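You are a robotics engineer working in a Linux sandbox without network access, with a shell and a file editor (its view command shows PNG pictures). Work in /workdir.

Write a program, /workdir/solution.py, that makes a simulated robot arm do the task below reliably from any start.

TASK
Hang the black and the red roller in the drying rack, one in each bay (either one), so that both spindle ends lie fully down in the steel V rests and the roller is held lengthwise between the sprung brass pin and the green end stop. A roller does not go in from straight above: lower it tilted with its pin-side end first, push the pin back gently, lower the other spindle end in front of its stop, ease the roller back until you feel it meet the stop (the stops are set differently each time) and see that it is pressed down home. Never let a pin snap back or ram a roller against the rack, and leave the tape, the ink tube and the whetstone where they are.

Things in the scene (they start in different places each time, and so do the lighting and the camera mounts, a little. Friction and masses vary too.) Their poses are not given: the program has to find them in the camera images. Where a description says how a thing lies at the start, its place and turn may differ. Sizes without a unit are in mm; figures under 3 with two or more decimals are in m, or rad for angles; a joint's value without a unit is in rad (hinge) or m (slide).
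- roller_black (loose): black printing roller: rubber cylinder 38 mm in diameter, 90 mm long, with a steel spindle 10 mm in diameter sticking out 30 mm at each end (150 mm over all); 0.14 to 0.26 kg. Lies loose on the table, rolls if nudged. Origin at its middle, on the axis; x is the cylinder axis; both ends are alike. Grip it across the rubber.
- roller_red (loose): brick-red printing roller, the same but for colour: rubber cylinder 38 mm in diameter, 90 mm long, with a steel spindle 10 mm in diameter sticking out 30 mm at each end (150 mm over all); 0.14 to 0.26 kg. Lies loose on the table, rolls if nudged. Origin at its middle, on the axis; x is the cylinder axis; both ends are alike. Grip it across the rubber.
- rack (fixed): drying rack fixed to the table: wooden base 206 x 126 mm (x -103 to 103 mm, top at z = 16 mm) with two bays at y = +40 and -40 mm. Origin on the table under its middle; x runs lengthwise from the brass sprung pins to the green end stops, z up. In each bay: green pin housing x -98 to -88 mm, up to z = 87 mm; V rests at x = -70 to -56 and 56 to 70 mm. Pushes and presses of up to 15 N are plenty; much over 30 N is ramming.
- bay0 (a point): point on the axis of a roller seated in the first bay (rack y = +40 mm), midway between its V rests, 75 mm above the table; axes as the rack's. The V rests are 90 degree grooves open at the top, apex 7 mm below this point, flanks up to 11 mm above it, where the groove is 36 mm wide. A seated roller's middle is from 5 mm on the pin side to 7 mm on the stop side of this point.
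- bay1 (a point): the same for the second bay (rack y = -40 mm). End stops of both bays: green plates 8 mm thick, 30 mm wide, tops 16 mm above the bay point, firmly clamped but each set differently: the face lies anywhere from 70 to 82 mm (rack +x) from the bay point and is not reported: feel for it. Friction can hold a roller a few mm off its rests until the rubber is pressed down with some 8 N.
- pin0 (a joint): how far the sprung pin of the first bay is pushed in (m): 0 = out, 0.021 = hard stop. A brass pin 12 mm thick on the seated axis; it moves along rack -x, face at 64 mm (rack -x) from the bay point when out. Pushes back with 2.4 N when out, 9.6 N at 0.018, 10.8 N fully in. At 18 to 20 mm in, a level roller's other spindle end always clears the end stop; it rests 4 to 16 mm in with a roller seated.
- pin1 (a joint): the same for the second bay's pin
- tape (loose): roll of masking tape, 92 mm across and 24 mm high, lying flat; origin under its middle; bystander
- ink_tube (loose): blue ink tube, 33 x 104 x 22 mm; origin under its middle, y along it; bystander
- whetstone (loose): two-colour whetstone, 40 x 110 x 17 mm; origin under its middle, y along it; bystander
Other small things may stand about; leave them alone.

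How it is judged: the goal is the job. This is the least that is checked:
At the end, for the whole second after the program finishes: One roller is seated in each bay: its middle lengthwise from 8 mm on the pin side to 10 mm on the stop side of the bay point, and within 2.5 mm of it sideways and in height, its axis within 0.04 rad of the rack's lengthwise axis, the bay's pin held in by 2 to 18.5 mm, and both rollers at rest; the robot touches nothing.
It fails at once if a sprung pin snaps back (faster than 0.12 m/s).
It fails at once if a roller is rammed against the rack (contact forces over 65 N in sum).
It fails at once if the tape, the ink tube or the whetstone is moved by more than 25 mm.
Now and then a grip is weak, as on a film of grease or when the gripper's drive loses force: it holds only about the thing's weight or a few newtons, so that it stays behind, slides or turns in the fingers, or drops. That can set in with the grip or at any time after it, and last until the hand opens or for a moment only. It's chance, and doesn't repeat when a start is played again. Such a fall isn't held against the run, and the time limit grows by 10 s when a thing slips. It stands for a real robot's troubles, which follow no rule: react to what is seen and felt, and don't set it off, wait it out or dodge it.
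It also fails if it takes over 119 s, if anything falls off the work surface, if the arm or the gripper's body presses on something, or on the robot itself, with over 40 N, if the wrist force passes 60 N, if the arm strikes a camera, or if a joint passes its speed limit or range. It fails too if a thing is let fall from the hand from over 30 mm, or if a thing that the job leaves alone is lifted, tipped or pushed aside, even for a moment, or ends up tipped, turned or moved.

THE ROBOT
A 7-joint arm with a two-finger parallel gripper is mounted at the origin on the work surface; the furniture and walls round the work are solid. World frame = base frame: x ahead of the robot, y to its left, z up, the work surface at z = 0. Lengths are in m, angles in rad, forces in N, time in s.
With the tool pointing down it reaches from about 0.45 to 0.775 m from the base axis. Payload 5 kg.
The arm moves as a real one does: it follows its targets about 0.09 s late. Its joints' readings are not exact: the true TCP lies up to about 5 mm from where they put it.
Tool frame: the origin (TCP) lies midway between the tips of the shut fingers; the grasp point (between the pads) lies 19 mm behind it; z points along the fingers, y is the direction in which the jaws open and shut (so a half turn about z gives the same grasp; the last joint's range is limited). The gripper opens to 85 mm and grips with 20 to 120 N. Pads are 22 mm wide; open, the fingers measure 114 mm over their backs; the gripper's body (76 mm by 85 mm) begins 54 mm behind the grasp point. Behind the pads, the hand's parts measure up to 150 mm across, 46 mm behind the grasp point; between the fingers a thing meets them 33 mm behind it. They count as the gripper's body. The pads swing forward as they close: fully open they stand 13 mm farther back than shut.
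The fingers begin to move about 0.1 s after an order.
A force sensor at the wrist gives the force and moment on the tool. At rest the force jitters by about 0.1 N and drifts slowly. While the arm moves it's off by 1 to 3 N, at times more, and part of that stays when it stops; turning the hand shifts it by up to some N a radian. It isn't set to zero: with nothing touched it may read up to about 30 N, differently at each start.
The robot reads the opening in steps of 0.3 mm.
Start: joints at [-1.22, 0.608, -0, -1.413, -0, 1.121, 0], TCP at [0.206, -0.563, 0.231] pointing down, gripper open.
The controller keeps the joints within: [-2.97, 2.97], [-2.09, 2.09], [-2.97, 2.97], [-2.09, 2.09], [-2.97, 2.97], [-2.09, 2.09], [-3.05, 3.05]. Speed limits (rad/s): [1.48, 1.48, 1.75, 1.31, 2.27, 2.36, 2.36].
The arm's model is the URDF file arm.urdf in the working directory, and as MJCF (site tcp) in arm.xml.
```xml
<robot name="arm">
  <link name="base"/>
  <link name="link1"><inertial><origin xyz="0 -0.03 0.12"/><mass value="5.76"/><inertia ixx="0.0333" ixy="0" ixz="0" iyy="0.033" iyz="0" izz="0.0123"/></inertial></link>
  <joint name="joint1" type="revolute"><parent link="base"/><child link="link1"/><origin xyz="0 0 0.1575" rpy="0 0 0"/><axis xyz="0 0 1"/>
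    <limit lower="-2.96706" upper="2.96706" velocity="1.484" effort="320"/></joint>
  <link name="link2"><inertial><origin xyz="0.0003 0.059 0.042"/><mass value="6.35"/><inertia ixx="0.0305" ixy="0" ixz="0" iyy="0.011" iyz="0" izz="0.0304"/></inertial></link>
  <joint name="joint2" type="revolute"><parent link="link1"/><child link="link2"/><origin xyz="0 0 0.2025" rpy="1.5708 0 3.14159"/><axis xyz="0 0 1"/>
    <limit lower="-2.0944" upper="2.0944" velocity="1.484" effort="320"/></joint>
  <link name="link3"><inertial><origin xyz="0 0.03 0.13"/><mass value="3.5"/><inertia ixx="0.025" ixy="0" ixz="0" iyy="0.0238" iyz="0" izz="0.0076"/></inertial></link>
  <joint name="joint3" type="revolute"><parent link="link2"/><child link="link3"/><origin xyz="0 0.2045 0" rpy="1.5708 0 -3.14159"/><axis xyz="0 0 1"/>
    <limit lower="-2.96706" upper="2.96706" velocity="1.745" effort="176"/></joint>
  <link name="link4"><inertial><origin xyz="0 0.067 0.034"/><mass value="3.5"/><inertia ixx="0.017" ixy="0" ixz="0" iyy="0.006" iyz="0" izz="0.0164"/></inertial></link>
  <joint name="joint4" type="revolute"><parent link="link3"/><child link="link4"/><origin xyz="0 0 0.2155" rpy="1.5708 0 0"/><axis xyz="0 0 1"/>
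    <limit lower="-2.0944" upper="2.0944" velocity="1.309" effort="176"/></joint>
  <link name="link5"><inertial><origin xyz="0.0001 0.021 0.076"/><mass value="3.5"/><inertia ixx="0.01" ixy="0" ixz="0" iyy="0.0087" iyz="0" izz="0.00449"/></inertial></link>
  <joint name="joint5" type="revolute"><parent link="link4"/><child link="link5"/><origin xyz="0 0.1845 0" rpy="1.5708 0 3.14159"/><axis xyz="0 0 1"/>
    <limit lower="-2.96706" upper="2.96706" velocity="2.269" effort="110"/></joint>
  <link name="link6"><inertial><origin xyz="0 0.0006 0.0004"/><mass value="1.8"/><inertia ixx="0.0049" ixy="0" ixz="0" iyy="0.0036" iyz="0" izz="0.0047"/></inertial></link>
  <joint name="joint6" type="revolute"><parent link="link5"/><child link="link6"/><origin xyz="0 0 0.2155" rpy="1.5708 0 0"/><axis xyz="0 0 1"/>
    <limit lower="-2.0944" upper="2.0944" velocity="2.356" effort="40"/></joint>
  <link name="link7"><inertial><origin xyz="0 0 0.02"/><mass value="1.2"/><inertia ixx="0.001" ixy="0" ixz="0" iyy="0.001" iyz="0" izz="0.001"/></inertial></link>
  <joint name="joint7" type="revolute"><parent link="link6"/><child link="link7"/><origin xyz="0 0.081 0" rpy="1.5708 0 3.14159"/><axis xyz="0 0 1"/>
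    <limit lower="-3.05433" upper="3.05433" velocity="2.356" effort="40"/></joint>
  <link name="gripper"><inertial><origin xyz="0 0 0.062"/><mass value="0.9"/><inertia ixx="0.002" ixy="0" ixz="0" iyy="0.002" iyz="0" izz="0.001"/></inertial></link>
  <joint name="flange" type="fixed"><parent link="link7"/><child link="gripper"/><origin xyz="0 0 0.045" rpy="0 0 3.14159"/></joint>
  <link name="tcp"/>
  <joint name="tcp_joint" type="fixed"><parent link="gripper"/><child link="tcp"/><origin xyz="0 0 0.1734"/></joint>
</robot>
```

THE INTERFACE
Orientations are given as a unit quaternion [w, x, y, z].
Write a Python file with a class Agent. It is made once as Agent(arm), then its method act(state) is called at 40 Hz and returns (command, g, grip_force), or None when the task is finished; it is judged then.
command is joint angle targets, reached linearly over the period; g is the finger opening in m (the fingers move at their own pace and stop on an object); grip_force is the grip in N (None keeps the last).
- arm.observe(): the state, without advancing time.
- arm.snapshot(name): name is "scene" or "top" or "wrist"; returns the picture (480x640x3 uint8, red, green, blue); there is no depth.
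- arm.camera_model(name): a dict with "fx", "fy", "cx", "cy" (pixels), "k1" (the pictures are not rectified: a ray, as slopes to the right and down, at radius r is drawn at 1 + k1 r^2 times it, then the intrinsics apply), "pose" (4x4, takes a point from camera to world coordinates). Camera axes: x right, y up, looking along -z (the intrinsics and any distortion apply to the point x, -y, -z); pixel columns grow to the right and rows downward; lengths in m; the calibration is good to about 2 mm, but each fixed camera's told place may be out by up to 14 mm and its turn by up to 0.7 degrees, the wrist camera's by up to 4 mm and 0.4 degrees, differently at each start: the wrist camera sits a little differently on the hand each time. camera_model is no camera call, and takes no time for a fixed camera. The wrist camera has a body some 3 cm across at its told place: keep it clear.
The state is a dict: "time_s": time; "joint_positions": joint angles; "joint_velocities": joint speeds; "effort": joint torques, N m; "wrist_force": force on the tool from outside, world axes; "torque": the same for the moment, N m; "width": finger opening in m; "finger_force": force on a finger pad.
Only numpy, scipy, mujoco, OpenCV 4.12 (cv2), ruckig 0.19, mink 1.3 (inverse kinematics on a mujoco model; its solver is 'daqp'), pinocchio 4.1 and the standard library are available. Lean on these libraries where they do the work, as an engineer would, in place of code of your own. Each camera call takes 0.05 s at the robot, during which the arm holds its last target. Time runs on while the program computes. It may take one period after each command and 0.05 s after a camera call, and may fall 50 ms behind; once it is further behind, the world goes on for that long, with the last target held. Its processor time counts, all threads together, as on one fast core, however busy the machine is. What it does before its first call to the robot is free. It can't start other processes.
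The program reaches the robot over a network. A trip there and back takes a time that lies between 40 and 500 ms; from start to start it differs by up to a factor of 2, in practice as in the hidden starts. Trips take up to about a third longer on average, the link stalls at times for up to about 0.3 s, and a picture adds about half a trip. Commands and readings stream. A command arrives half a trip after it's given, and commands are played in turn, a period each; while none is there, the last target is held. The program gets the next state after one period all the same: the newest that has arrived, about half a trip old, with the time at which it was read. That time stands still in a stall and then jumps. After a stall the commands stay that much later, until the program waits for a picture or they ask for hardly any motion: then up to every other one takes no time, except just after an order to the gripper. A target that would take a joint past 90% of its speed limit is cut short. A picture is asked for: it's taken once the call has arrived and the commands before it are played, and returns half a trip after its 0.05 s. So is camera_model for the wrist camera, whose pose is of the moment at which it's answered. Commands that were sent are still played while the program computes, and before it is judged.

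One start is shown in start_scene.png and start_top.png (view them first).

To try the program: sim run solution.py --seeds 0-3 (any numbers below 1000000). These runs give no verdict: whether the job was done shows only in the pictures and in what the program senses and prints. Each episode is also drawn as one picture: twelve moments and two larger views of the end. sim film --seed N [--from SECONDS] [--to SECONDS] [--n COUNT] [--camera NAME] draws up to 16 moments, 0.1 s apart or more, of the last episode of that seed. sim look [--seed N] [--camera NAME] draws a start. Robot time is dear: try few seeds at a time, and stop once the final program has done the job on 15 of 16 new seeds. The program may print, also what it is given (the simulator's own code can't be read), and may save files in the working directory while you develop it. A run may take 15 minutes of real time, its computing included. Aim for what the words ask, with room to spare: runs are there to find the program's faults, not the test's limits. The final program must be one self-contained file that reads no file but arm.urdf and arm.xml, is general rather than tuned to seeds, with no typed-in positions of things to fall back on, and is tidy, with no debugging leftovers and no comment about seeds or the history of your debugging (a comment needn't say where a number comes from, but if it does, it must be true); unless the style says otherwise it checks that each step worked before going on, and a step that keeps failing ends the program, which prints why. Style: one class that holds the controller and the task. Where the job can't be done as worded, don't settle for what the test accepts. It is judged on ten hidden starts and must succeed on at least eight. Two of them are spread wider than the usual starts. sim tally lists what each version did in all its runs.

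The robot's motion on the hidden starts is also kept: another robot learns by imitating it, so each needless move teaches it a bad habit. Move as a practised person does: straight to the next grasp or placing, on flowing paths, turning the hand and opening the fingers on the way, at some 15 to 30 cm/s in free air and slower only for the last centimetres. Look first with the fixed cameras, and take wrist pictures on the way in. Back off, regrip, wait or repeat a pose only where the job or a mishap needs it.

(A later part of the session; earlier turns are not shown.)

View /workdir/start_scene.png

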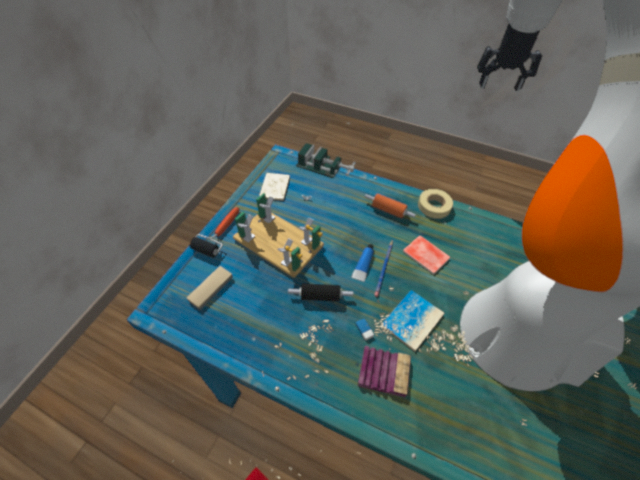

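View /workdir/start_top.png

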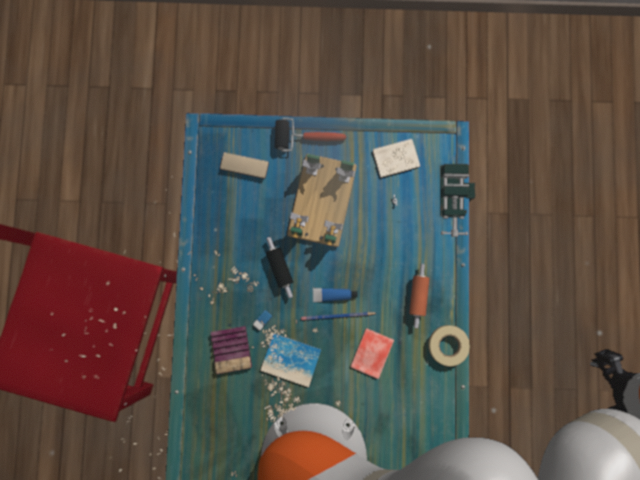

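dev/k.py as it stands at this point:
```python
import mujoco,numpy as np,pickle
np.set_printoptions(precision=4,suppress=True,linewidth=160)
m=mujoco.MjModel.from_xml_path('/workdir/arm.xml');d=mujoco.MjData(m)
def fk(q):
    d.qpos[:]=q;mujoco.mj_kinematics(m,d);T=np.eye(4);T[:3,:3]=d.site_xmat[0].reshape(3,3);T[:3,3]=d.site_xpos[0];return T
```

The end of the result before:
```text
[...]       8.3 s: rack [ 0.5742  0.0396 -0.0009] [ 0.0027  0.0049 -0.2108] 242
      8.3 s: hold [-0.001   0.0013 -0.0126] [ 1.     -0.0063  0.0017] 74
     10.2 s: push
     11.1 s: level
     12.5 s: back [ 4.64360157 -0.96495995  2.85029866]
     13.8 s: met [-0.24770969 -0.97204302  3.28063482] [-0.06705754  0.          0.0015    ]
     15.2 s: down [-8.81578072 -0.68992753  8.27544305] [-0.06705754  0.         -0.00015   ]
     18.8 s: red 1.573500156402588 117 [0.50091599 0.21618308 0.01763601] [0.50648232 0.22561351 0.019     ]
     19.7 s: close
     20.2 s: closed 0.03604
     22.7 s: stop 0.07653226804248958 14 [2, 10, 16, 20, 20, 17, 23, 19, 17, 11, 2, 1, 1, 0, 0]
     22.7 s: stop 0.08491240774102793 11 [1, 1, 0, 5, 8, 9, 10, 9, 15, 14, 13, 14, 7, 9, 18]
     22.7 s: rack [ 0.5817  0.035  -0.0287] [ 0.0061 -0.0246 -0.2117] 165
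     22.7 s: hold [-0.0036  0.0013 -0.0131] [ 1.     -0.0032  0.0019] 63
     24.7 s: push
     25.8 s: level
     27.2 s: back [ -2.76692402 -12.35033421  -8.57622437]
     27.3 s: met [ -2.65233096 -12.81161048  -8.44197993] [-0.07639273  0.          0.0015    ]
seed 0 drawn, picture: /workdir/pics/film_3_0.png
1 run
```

```bash
cd /workdir; cat > dev/lib.py <<'E'
import sys,os;os.chdir('/workdir');sys.path.insert(0,'.');sys.path.insert(0,'dev')
import pickle,numpy as np,cv2
from k import fk
from scipy.spatial.transform import Rotation
def load(s):
    f=open(f'dev/d/s{s}.pkl','rb');R=[]
    while True:
        try:R.append(pickle.load(f))
        except Exception:break
    return [r for r in R if r[0]=='st'],[r for r in R if r[0]=='pic'],[r for r in R if r[0]=='msg']
def trace(s,t0,t1,step=4):
    S,P,M=load(s);z=None
    for i,(_,st,goal,q,g,fr,hold) in enumerate(S):
        if t0<=st['time_s']<=t1 and fr is not None:
            if z is None:z=(st['wrist_force'],st['torque'])
            if i%step:continue
            tip=lambda T:(np.linalg.inv(fr)@T@hold@[-.075,0,0,1])[:3]*1e3
            tl=lambda T:(np.linalg.inv(fr)@T@hold)[2,0]
            T=fk(st['joint_positions']);R=fr[:3,:3].T;f=lambda a,p=1:' '.join(f'{v:6.{p}f}' for v in a)
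            print(f"{st['time_s']:6.2f} cmd {f(tip(goal))} {tl(goal):6.3f} | act {f(tip(T),2)} {tl(T):6.3f} | F {f(R@(st['wrist_force']-z[0]))} | M {f(R@(st['torque']-z[1]),2)} | w {st['width']*1e3:.1f} {st['finger_force']:.0f}")
def pics(s,out='dev/m.png'):
    ims=[p[2][...,::-1] for p in load(s)[1]]
    while len(ims)%3: ims.append(ims[0]*0)
    cv2.imwrite(out,np.vstack([np.hstack(ims[i:i+3]) for i in range(0,len(ims),3)]))
if __name__=='__main__':
    a=sys.argv
    pics(a[1]) if len(a)==2 else trace(a[1],float(a[2]),float(a[3]),int(a[4]) if len(a)>4 else 4)
E
python3 dev/lib.py 0; python3 dev/lib.py 0 10.1 17 2
```

View /workdir/dev/m.png

```text
 10.12 cmd  -58.5    0.0    2.5  0.218 | act -58.62  -0.03   2.44  0.218 | F   -0.0    0.2   -0.0 | M  -0.01   0.00  -0.01 | w 36.0 70
 10.17 cmd  -58.5    0.0    2.5  0.218 | act -58.62  -0.04   2.43  0.218 | F   -0.2    0.1    0.1 | M  -0.00   0.00  -0.01 | w 36.0 70
 10.23 cmd  -58.5    0.0    2.5  0.218 | act -58.62  -0.03   2.43  0.218 | F   -0.0    0.1    0.1 | M   0.00  -0.00  -0.00 | w 36.0 70
 10.28 cmd  -58.7    0.0    2.5  0.218 | act -58.62  -0.04   2.43  0.218 | F    0.1    0.1    0.1 | M  -0.01   0.00  -0.00 | w 36.0 70
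 10.32 cmd  -59.0   -0.0    2.5  0.218 | act -58.63  -0.03   2.42  0.218 | F   -0.0   -0.0    0.0 | M  -0.01   0.01  -0.00 | w 36.0 70
 10.36 cmd  -59.7    0.0    2.5  0.218 | act -58.60  -0.04   2.43  0.218 | F    0.0   -0.0    0.1 | M   0.01   0.00  -0.01 | w 36.0 70
 10.42 cmd  -60.5    0.0    2.5  0.218 | act -58.62  -0.03   2.42  0.218 | F   -0.1    0.0    0.2 | M  -0.00  -0.00  -0.00 | w 36.0 70
 10.47 cmd  -61.5    0.0    2.5  0.218 | act -58.60  -0.05   2.43  0.218 | F    0.0   -0.0    0.1 | M  -0.01   0.00  -0.00 | w 36.0 70
 10.52 cmd  -62.5    0.0    2.5  0.218 | act -58.63  -0.04   2.42  0.218 | F    0.0    0.1    0.0 | M   0.00  -0.01  -0.01 | w 36.0 70
 10.57 cmd  -63.5    0.0    2.5  0.218 | act -58.70  -0.02   2.42  0.218 | F    0.1   -0.1    0.1 | M   0.00  -0.00  -0.00 | w 36.0 70
 10.62 cmd  -64.4   -0.0    2.5  0.218 | act -58.94  -0.03   2.42  0.218 | F    0.5   -0.1    0.3 | M   0.00  -0.02  -0.02 | w 36.0 70
 10.67 cmd  -65.4    0.0    2.5  0.218 | act -59.33  -0.03   2.44  0.218 | F    0.9   -0.2    0.7 | M  -0.01  -0.02  -0.00 | w 36.0 70
 10.72 cmd  -66.4    0.0    2.5  0.218 | act -60.13  -0.01   2.43  0.218 | F    0.7   -0.1    0.4 | M   0.01  -0.01   0.00 | w 36.0 70
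 10.77 cmd  -67.4    0.0    2.5  0.218 | act -60.87  -0.03   2.41  0.218 | F   -0.3   -0.3    0.5 | M   0.01  -0.00  -0.00 | w 36.0 70
 10.82 cmd  -68.3   -0.0    2.5  0.218 | act -61.83  -0.04   2.40  0.218 | F    0.1   -0.5    0.2 | M   0.01   0.01  -0.01 | w 36.0 70
 10.88 cmd  -69.1   -0.0    2.5  0.218 | act -63.10  -0.02   2.41  0.218 | F    0.1    0.1    0.5 | M   0.01  -0.00   0.00 | w 36.0 70
 10.93 cmd  -69.6    0.0    2.5  0.218 | act -63.98  -0.01   2.41  0.218 | F    3.0   -0.3   -0.1 | M  -0.03  -0.57   0.00 | w 36.0 70
 10.97 cmd  -69.8    0.0    2.5  0.218 | act -64.62   0.01   2.49  0.219 | F    3.5   -0.1    0.1 | M  -0.02  -0.64  -0.00 | w 36.0 70
 11.03 cmd  -69.9   -0.0    2.5  0.218 | act -65.53   0.00   2.52  0.219 | F    3.9   -0.3    0.2 | M  -0.02  -0.71  -0.01 | w 36.0 70
 11.07 cmd  -69.9    0.0    2.5  0.218 | act -66.31  -0.00   2.51  0.219 | F    3.8    0.1   -0.3 | M  -0.03  -0.74  -0.01 | w 36.0 70
 11.10 cmd  -69.9    0.0    2.5  0.218 | act -66.79   0.01   2.54  0.219 | F    4.2   -0.5   -0.3 | M  -0.02  -0.81  -0.01 | w 36.0 70
 11.18 cmd  -69.9    0.0    2.5  0.215 | act -67.94   0.00   2.56  0.219 | F    3.6    0.0   -0.3 | M  -0.00  -0.90  -0.01 | w 36.0 70
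 11.22 cmd  -70.0    0.0    2.5  0.210 | act -68.63   0.02   2.56  0.219 | F    4.3    0.2   -0.0 | M  -0.00  -0.94  -0.01 | w 36.0 70
 11.28 cmd  -70.1   -0.0    2.4  0.203 | act -69.13   0.02   2.55  0.219 | F    4.1   -0.1    0.1 | M  -0.01  -0.97  -0.01 | w 36.0 70
 11.33 cmd  -70.2   -0.0    2.4  0.194 | act -69.38   0.04   2.57  0.219 | F    4.4   -0.1   -0.2 | M  -0.02  -0.99  -0.02 | w 36.0 70
 11.36 cmd  -70.3    0.0    2.4  0.185 | act -69.44   0.06   2.55  0.219 | F    4.4   -0.1   -0.1 | M  -0.00  -1.00  -0.01 | w 36.0 70
 11.40 cmd  -70.4    0.0    2.3  0.175 | act -69.49   0.02   2.58  0.219 | F    4.5   -0.1   -0.0 | M  -0.01  -1.00  -0.01 | w 36.0 70
 11.47 cmd  -70.5   -0.0    2.3  0.166 | act -69.56  -0.01   2.54  0.217 | F    4.8   -0.3   -0.7 | M  -0.06  -1.03   0.01 | w 36.0 70
 11.53 cmd  -70.5    0.0    2.2  0.157 | act -69.61  -0.02   2.55  0.213 | F    4.5   -0.4   -0.2 | M  -0.08  -1.03   0.00 | w 36.0 70
 11.57 cmd  -70.6    0.0    2.2  0.147 | act -69.64  -0.01   2.54  0.209 | F    4.3   -0.1    0.3 | M  -0.09  -1.05   0.00 | w 36.0 70
 11.62 cmd  -70.7    0.0    2.1  0.138 | act -69.73  -0.04   2.50  0.203 | F    4.5   -0.7    0.7 | M  -0.10  -1.07   0.00 | w 36.0 70
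 11.68 cmd  -70.7    0.0    2.1  0.129 | act -69.82  -0.03   2.46  0.193 | F    5.1   -1.0    1.1 | M  -0.14  -1.10   0.00 | w 36.0 70
 11.73 cmd  -70.8   -0.0    2.1  0.119 | act -69.91  -0.03   2.41  0.182 | F    6.2   -1.0    1.1 | M  -0.13  -1.13  -0.00 | w 36.0 70
 11.78 cmd  -70.8    0.0    2.0  0.110 | act -70.01  -0.06   2.35  0.173 | F    5.7   -1.1    1.0 | M  -0.14  -1.14  -0.00 | w 36.0 70
 11.83 cmd  -70.9    0.0    2.0  0.100 | act -70.06  -0.04   2.30  0.164 | F    4.9   -1.0    0.8 | M  -0.15  -1.16  -0.00 | w 36.0 70
 11.88 cmd  -70.9    0.0    1.9  0.091 | act -70.15  -0.05   2.26  0.156 | F    4.9   -1.3    0.7 | M  -0.17  -1.17  -0.00 | w 36.0 70
 11.93 cmd  -70.9    0.0    1.9  0.082 | act -70.21  -0.04   2.23  0.147 | F    6.2   -1.1    1.6 | M  -0.18  -1.20   0.01 | w 36.0 70
 11.97 cmd  -71.0   -0.0    1.9  0.072 | act -70.24  -0.05   2.21  0.139 | F    5.7   -0.9    0.9 | M  -0.20  -1.21   0.00 | w 36.0 70
 12.03 cmd  -71.0    0.0    1.8  0.063 | act -70.33  -0.07   2.14  0.127 | F    5.2   -1.7    0.9 | M  -0.23  -1.21   0.00 | w 36.0 70
 12.06 cmd  -71.0   -0.0    1.8  0.053 | act -70.35  -0.06   2.13  0.122 | F    5.1   -0.5    1.0 | M  -0.22  -1.23   0.01 | w 36.0 70
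 12.13 cmd  -71.0   -0.0    1.7  0.044 | act -70.41  -0.11   2.06  0.108 | F    5.4   -1.1    1.5 | M  -0.25  -1.23   0.02 | w 36.0 70
 12.17 cmd  -71.0    0.0    1.7  0.034 | act -70.45  -0.08   2.03  0.101 | F    5.3   -1.3    1.2 | M  -0.26  -1.23   0.02 | w 36.0 70
 12.23 cmd  -71.0    0.0    1.6  0.025 | act -70.48  -0.10   1.98  0.089 | F    5.1   -1.1    2.5 | M  -0.27  -1.27   0.03 | w 36.0 70
 12.28 cmd  -70.9    0.0    1.6  0.016 | act -70.49  -0.09   1.96  0.081 | F    4.4   -0.4    2.0 | M  -0.29  -1.25   0.04 | w 36.0 70
 12.32 cmd  -70.9    0.0    1.5  0.008 | act -70.51  -0.11   1.89  0.072 | F    4.8   -0.7    2.5 | M  -0.30  -1.27   0.04 | w 36.0 70
 12.37 cmd  -70.9    0.0    1.5  0.003 | act -70.53  -0.10   1.86  0.064 | F    4.8   -1.0    2.2 | M  -0.31  -1.27   0.04 | w 36.0 70
 12.41 cmd  -70.9    0.0    1.5  0.001 | act -70.55  -0.12   1.82  0.056 | F    4.2   -1.2    2.3 | M  -0.34  -1.26   0.04 | w 36.0 70
 12.48 cmd  -70.9    0.0    1.5  0.000 | act -70.53  -0.14   1.75  0.042 | F    4.7   -1.0    3.3 | M  -0.35  -1.26   0.05 | w 36.0 70
 12.53 cmd  -70.8    0.0    1.5 -0.000 | act -70.56  -0.11   1.71  0.034 | F    4.6   -0.9    2.9 | M  -0.38  -1.22   0.05 | w 36.0 70
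 12.57 cmd  -70.7    0.0    1.5 -0.000 | act -70.54  -0.13   1.66  0.024 | F    4.9   -0.5    3.1 | M  -0.31  -1.24   0.05 | w 36.0 70
 12.63 cmd  -70.5    0.0    1.5 -0.000 | act -70.49  -0.11   1.60  0.015 | F    4.4   -0.9    3.4 | M  -0.27  -1.24   0.02 | w 36.0 70
 12.68 cmd  -70.4   -0.0    1.5 -0.000 | act -70.45  -0.10   1.57  0.009 | F    4.9   -1.4    2.7 | M  -0.26  -1.26   0.02 | w 36.0 70
 12.72 cmd  -70.2   -0.0    1.5 -0.000 | act -70.43  -0.08   1.54  0.005 | F    5.0   -1.1    3.2 | M  -0.25  -1.26   0.01 | w 36.0 70
 12.77 cmd  -70.1    0.0    1.5 -0.000 | act -70.45  -0.10   1.52  0.003 | F    4.8   -1.0    3.2 | M  -0.24  -1.27   0.02 | w 36.0 70
 12.81 cmd  -69.9    0.0    1.5 -0.000 | act -70.47  -0.11   1.50  0.002 | F    5.0   -0.6    3.1 | M  -0.25  -1.28   0.02 | w 36.0 70
 12.88 cmd  -69.8    0.0    1.5 -0.000 | act -70.36  -0.11   1.52  0.001 | F    4.7   -0.9    3.2 | M  -0.27  -1.25   0.02 | w 36.0 70
 12.93 cmd  -69.6    0.0    1.5 -0.000 | act -70.25  -0.11   1.55  0.001 | F    4.9   -1.2    3.1 | M  -0.27  -1.25   0.02 | w 36.0 70
 12.97 cmd  -69.5    0.0    1.5 -0.000 | act -70.11  -0.11   1.54  0.001 | F    5.0   -1.3    3.3 | M  -0.29  -1.24   0.03 | w 36.0 70
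 13.03 cmd  -69.3    0.0    1.5 -0.000 | act -69.96  -0.10   1.56  0.001 | F    4.9   -1.4    3.1 | M  -0.24  -1.24   0.01 | w 36.0 70
 13.07 cmd  -69.2    0.0    1.5 -0.000 | act -69.85  -0.11   1.54  0.001 | F    5.0   -0.9    3.1 | M  -0.25  -1.23   0.01 | w 36.0 70
 13.12 cmd  -69.0    0.0    1.5 -0.000 | act -69.68  -0.07   1.53  0.001 | F    4.6   -1.1    3.3 | M  -0.26  -1.21   0.02 | w 36.0 70
 13.16 cmd  -68.9    0.0    1.5 -0.000 | act -69.59  -0.09   1.54  0.001 | F    4.7   -1.1    3.2 | M  -0.26  -1.21   0.02 | w 36.0 70
 13.22 cmd  -68.7    0.0    1.5 -0.000 | act -69.40  -0.08   1.54  0.001 | F    4.5   -1.3    3.1 | M  -0.26  -1.20   0.02 | w 36.0 70
 13.27 cmd  -68.6   -0.0    1.5 -0.000 | act -69.28  -0.11   1.55  0.001 | F    4.2   -1.1    2.9 | M  -0.27  -1.18   0.02 | w 36.0 70
 13.32 cmd  -68.4   -0.0    1.5 -0.000 | act -69.10  -0.09   1.54  0.001 | F    4.3   -1.5    3.0 | M  -0.27  -1.17   0.02 | w 36.0 70
 13.37 cmd  -68.3    0.0    1.5 -0.000 | act -68.96  -0.10   1.55  0.001 | F    4.1   -1.1    2.8 | M  -0.23  -1.16   0.00 | w 36.0 70
 13.40 cmd  -68.1    0.0    1.5 -0.000 | act -68.87  -0.10   1.55  0.001 | F    4.0   -1.0    2.9 | M  -0.21  -1.15   0.01 | w 36.0 70
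 13.47 cmd  -68.0    0.0    1.5 -0.000 | act -68.66  -0.08   1.55  0.001 | F    3.5   -1.0    3.0 | M  -0.22  -1.13   0.00 | w 36.0 70
 13.53 cmd  -67.8    0.0    1.5 -0.000 | act -68.52  -0.08   1.54  0.001 | F    3.5   -0.8    2.9 | M  -0.21  -1.11   0.01 | w 36.0 70
 13.57 cmd  -67.7    0.0    1.5 -0.000 | act -68.42  -0.10   1.52  0.001 | F    3.4   -0.9    2.8 | M  -0.21  -1.10   0.00 | w 36.0 70
 13.61 cmd  -67.5    0.0    1.5 -0.000 | act -68.29  -0.10   1.54  0.001 | F    3.6   -0.9    2.8 | M  -0.21  -1.10   0.00 | w 36.0 70
 13.67 cmd  -67.4    0.0    1.5 -0.000 | act -68.11  -0.10   1.54  0.001 | F    3.6   -1.1    2.8 | M  -0.22  -1.03   0.01 | w 36.0 70
 13.73 cmd  -67.2    0.0    1.5 -0.000 | act -68.05  -0.06   1.53  0.000 | F    1.4   -0.7    3.0 | M  -0.17  -0.65  -0.06 | w 36.0 70
 13.78 cmd  -67.1   -0.0    1.5 -0.000 | act -68.01  -0.07   1.51  0.000 | F    0.2   -0.7    3.3 | M  -0.14  -0.40  -0.06 | w 36.0 70
 13.82 cmd  -67.1   -0.0    1.5 -0.000 | act -67.96  -0.05   1.51 -0.000 | F   -1.0   -0.7    3.3 | M  -0.13  -0.19  -0.06 | w 36.0 70
 13.88 cmd  -67.1   -0.0    1.5 -0.000 | act -67.97  -0.09   1.48 -0.000 | F   -2.3   -0.4    3.5 | M  -0.11   0.06  -0.07 | w 36.0 70
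 13.93 cmd  -67.1   -0.0    1.5 -0.000 | act -67.91  -0.07   1.49 -0.001 | F   -3.7   -0.4    3.8 | M  -0.10   0.31  -0.07 | w 36.0 70
 13.98 cmd  -67.1   -0.0    1.5 -0.000 | act -67.87  -0.03   1.50 -0.001 | F   -5.0   -0.4    4.2 | M  -0.08   0.55  -0.08 | w 36.0 70
 14.03 cmd  -67.1   -0.0    1.5 -0.000 | act -67.83  -0.06   1.48 -0.001 | F   -6.0   -0.4    3.9 | M  -0.08   0.77  -0.08 | w 36.0 70
 14.07 cmd  -67.1   -0.0    1.5 -0.000 | act -67.83  -0.06   1.43 -0.002 | F   -7.1   -0.1    4.3 | M  -0.07   1.01  -0.09 | w 36.0 70
 14.12 cmd  -67.1   -0.0    1.5 -0.000 | act -67.79  -0.07   1.43 -0.002 | F   -7.8   -0.2    4.3 | M  -0.06   1.11  -0.09 | w 36.0 70
 14.17 cmd  -67.1   -0.0    1.5 -0.000 | act -67.78  -0.07   1.44 -0.002 | F   -8.0   -0.1    4.7 | M  -0.07   1.16  -0.08 | w 36.0 70
 14.22 cmd  -67.1   -0.0    1.5 -0.000 | act -67.77  -0.07   1.45 -0.002 | F   -8.0   -0.2    4.7 | M  -0.08   1.16  -0.08 | w 36.0 70
 14.28 cmd  -67.1   -0.0    1.5 -0.000 | act -67.79  -0.08   1.44 -0.002 | F   -8.0   -0.3    4.7 | M  -0.07   1.17  -0.10 | w 36.0 70
 14.32 cmd  -67.1   -0.0    1.5 -0.000 | act -67.81  -0.04   1.44 -0.002 | F   -8.0   -0.2    4.6 | M  -0.08   1.18  -0.10 | w 36.0 70
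 14.38 cmd  -67.1   -0.0    1.5 -0.000 | act -67.77  -0.06   1.45 -0.002 | F   -8.1   -0.3    4.7 | M  -0.08   1.17  -0.08 | w 36.0 70
 14.43 cmd  -67.1    0.0    1.4 -0.000 | act -67.77  -0.06   1.46 -0.002 | F   -8.0   -0.3    4.6 | M  -0.08   1.18  -0.09 | w 36.0 70
 14.48 cmd  -67.1    0.0    1.3 -0.000 | act -67.78  -0.07   1.44 -0.002 | F   -8.1   -0.3    4.7 | M  -0.08   1.18  -0.08 | w 36.0 70
 14.53 cmd  -67.1   -0.0    1.2 -0.000 | act -67.79  -0.05   1.44 -0.002 | F   -7.9   -0.2    4.8 | M  -0.08   1.17  -0.08 | w 36.0 70
 14.57 cmd  -67.1    0.0    1.1 -0.000 | act -67.79  -0.05   1.44 -0.002 | F   -8.0   -0.3    4.7 | M  -0.08   1.17  -0.08 | w 36.0 70
 14.61 cmd  -67.1    0.0    1.0 -0.000 | act -67.78  -0.06   1.45 -0.002 | F   -8.1   -0.3    4.7 | M  -0.08   1.17  -0.08 | w 36.0 70
 14.68 cmd  -67.1   -0.0    0.9 -0.000 | act -67.78  -0.05   1.44 -0.002 | F   -8.0   -0.3    4.5 | M  -0.08   1.16  -0.08 | w 36.0 70
 14.72 cmd  -67.1   -0.0    0.8 -0.000 | act -67.77  -0.07   1.40 -0.002 | F   -7.9   -0.3    4.5 | M  -0.08   1.13  -0.08 | w 36.0 70
 14.77 cmd  -67.1    0.0    0.7 -0.000 | act -67.75  -0.05   1.33 -0.002 | F   -7.7   -0.1    4.9 | M  -0.06   1.09  -0.09 | w 36.0 70
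 14.82 cmd  -67.1   -0.0    0.6 -0.000 | act -67.75  -0.03   1.25 -0.002 | F   -7.9   -0.2    5.0 | M  -0.06   1.09  -0.09 | w 36.0 70
 14.88 cmd  -67.1    0.0    0.5 -0.000 | act -67.74  -0.05   1.15 -0.002 | F   -7.9   -0.4    5.0 | M  -0.06   1.10  -0.09 | w 36.0 70
 14.93 cmd  -67.1    0.0    0.4 -0.000 | act -67.76  -0.04   1.05 -0.002 | F   -7.8   -0.4    5.1 | M  -0.05   1.10  -0.09 | w 36.0 70
 14.97 cmd  -67.1    0.0    0.3 -0.000 | act -67.77  -0.04   0.95 -0.002 | F   -8.1   -0.1    5.4 | M  -0.04   1.10  -0.10 | w 36.0 70
 15.02 cmd  -67.1    0.0    0.2 -0.000 | act -67.73  -0.04   0.89 -0.002 | F   -8.3   -0.4    5.4 | M  -0.05   1.11  -0.10 | w 36.0 70
 15.07 cmd  -67.1    0.0    0.1 -0.000 | act -67.75  -0.04   0.76 -0.002 | F   -8.3   -0.2    6.0 | M  -0.05   1.11  -0.08 | w 36.0 70
 15.12 cmd  -67.1    0.0   -0.0 -0.000 | act -67.72  -0.04   0.68 -0.002 | F   -8.6   -0.2    6.2 | M  -0.06   1.12  -0.09 | w 36.0 70
 15.18 cmd  -67.1    0.0   -0.1 -0.000 | act -67.74  -0.05   0.56 -0.002 | F   -8.6   -0.2    6.5 | M  -0.06   1.12  -0.08 | w 36.0 70
 15.23 cmd  -67.1   -0.0   -0.1 -0.000 | act -67.73  -0.01   0.45 -0.002 | F   -8.9   -0.6    8.3 | M  -0.07   1.20  -0.06 | w 36.0 71
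 15.28 cmd  -67.1   -0.0   -0.1 -0.000 | act -67.71  -0.03   0.41 -0.002 | F   -9.5   -0.7   10.4 | M  -0.12   1.32  -0.04 | w 36.0 71
 15.32 cmd  -67.1   -0.0   -0.1 -0.000 | act -67.74  -0.04   0.34 -0.002 | F  -10.1   -0.9   12.4 | M  -0.15   1.43  -0.03 | w 36.0 71
 15.38 cmd  -67.1   -0.0   -0.1 -0.000 | act -67.70  -0.02   0.31 -0.002 | F  -10.8   -1.1   15.1 | M  -0.18   1.59  -0.03 | w 36.0 71
 15.43 cmd  -67.1   -0.0   -0.1 -0.000 | act -67.71  -0.04   0.28 -0.002 | F  -11.5   -1.3   17.5 | M  -0.22   1.73  -0.02 | w 36.0 72
 15.46 cmd  -67.1   -0.0   -0.1 -0.000 | act -67.70  -0.05   0.24 -0.002 | F  -12.0   -1.3   19.0 | M  -0.25   1.82   0.00 | w 36.0 72
 15.51 cmd  -67.1   -0.0   -0.1 -0.000 | act -67.69  -0.04   0.20 -0.002 | F  -12.3   -1.6   19.2 | M  -0.24   1.87   0.02 | w 36.0 72
 15.57 cmd  -67.1   -0.0   -0.1 -0.000 | act -67.69  -0.03   0.16 -0.002 | F  -12.5   -1.6   20.1 | M  -0.25   1.92   0.02 | w 36.0 72
 15.62 cmd  -67.1   -0.0   -0.1 -0.000 | act -67.69  -0.03   0.19 -0.002 | F  -12.5   -1.5   20.2 | M  -0.26   1.93   0.01 | w 36.0 72
 15.68 cmd  -67.1   -0.0   -0.1 -0.000 | act -67.68  -0.04   0.17 -0.002 | F  -12.5   -1.6   20.3 | M  -0.26   1.92   0.01 | w 36.0 72
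 15.72 cmd  -67.1   -0.0   -0.1 -0.000 | act -67.70  -0.05   0.15 -0.002 | F  -12.5   -1.6   20.2 | M  -0.26   1.93   0.01 | w 36.0 72
 15.78 cmd  -67.1   -0.0   -0.1 -0.000 | act -67.67  -0.04   0.17 -0.002 | F  -12.6   -1.6   20.1 | M  -0.26   1.93   0.01 | w 36.0 72
 15.81 cmd  -67.1   -0.0   -0.1 -0.000 | act -67.69  -0.04   0.17 -0.002 | F  -12.6   -1.7   20.2 | M  -0.26   1.92   0.01 | w 36.0 72
 15.86 cmd  -67.1   -0.0   -0.1 -0.000 | act -67.70  -0.04   0.18 -0.002 | F  -12.6   -1.6   20.2 | M  -0.27   1.93   0.01 | w 36.0 72
 15.90 cmd  -67.1   -0.0   -0.1 -0.000 | act -67.70  -0.04   0.16 -0.002 | F  -12.5   -1.6   20.1 | M  -0.27   1.94   0.01 | w 36.0 72
 15.97 cmd  -67.1   -0.0   -0.1 -0.000 | act -67.68  -0.05   0.16 -0.002 | F  -12.7   -1.5   20.2 | M  -0.26   1.93   0.01 | w 36.0 72
 16.03 cmd  -67.1   -0.0   -0.1 -0.000 | act -67.67  -0.03   0.18 -0.002 | F  -12.6   -1.6   20.2 | M  -0.26   1.93   0.01 | w 36.0 72
 16.07 cmd  -67.1   -0.0   -0.1 -0.000 | act -67.69  -0.04   0.17 -0.002 | F  -12.6   -1.6   20.3 | M  -0.27   1.94   0.01 | w 36.0 72
 16.12 cmd  -67.1   -0.0   -0.1 -0.000 | act -67.71  -0.05   0.17 -0.002 | F  -12.6   -1.6   20.2 | M  -0.26   1.94   0.01 | w 36.0 72
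 16.18 cmd  -67.1   -0.0   -0.1 -0.000 | act -67.69  -0.04   0.17 -0.002 | F  -12.6   -1.6   20.2 | M  -0.25   1.94   0.01 | w 36.0 72
 16.23 cmd  -67.1   -0.0   -0.1 -0.000 | act -67.68  -0.04   0.17 -0.002 | F  -12.6   -1.6   20.1 | M  -0.26   1.94   0.01 | w 36.0 72
 16.27 cmd  -67.1   -0.0   -0.1 -0.000 | act -67.68  -0.06   0.18 -0.002 | F  -12.6   -1.7   20.3 | M  -0.26   1.93   0.01 | w 36.0 72
 16.32 cmd  -67.1   -0.0   -0.1 -0.000 | act -67.69  -0.04   0.17 -0.002 | F  -12.7   -1.6   20.3 | M  -0.27   1.94   0.01 | w 36.0 72
 16.36 cmd  -67.1   -0.0   -0.1 -0.000 | act -67.71  -0.03   0.12 -0.002 | F   -7.6   -0.5    0.3 | M  -0.03   0.96  -0.04 | w 37.4 12
 16.40 cmd  -67.1   -0.0   -0.1 -0.000 | act -67.29   0.01  -0.10 -0.001 | F   -0.5   -0.4    2.8 | M   0.01  -0.49  -0.07 | w 43.2 0
 16.40 cmd  -67.1   -0.0   -0.1 -0.000 | act -67.29   0.01  -0.10 -0.001 | F   -0.5   -0.4    2.8 | M   0.01  -0.49  -0.07 | w 43.2 0
 16.52 cmd  -67.1    0.0   -0.0 -0.000 | act -67.05  -0.01  -0.15  0.000 | F   -0.1    0.2    2.9 | M   0.02  -0.48  -0.08 | w 57.8 0
 16.55 cmd  -67.1    0.0    0.8 -0.000 | act -67.04  -0.01  -0.14  0.000 | F   -0.1    0.3    2.8 | M   0.03  -0.48  -0.07 | w 58.1 0
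 16.61 cmd  -67.1    0.0    3.1 -0.000 | act -67.05   0.01  -0.16  0.000 | F    0.1    0.2    2.6 | M   0.01  -0.50  -0.07 | w 58.1 0
 16.68 cmd  -67.1    0.0    7.5 -0.000 | act -67.07  -0.02  -0.15 -0.000 | F    0.0    0.2    2.8 | M   0.01  -0.49  -0.07 | w 58.1 0
 16.73 cmd  -67.1    0.0   14.0 -0.000 | act -67.07   0.01  -0.16 -0.000 | F    0.0    0.3    2.7 | M   0.02  -0.49  -0.07 | w 58.1 0
 16.77 cmd  -67.2    0.0   22.4 -0.000 | act -67.06  -0.00  -0.16 -0.000 | F   -0.0    0.1    2.7 | M   0.02  -0.49  -0.08 | w 58.1 0
 16.81 cmd  -67.2    0.1   31.8 -0.000 | act -67.07  -0.04  -0.17 -0.000 | F   -0.1    0.3    2.7 | M   0.03  -0.49  -0.08 | w 58.1 0
 16.86 cmd  -67.3    0.1   41.6 -0.000 | act -67.06   0.00  -0.15 -0.000 | F    0.1    0.2    2.7 | M   0.03  -0.49  -0.07 | w 58.1 0
 16.93 cmd  -67.3    0.1   51.1 -0.000 | act -67.11  -0.02   0.18 -0.000 | F    0.5    0.1    1.9 | M   0.01  -0.50  -0.08 | w 58.1 0
 16.98 cmd  -67.4    0.2   59.4  0.000 | act -67.15  -0.02   1.31 -0.000 | F   -0.4   -0.1    1.6 | M   0.02  -0.49  -0.07 | w 58.1 0
```

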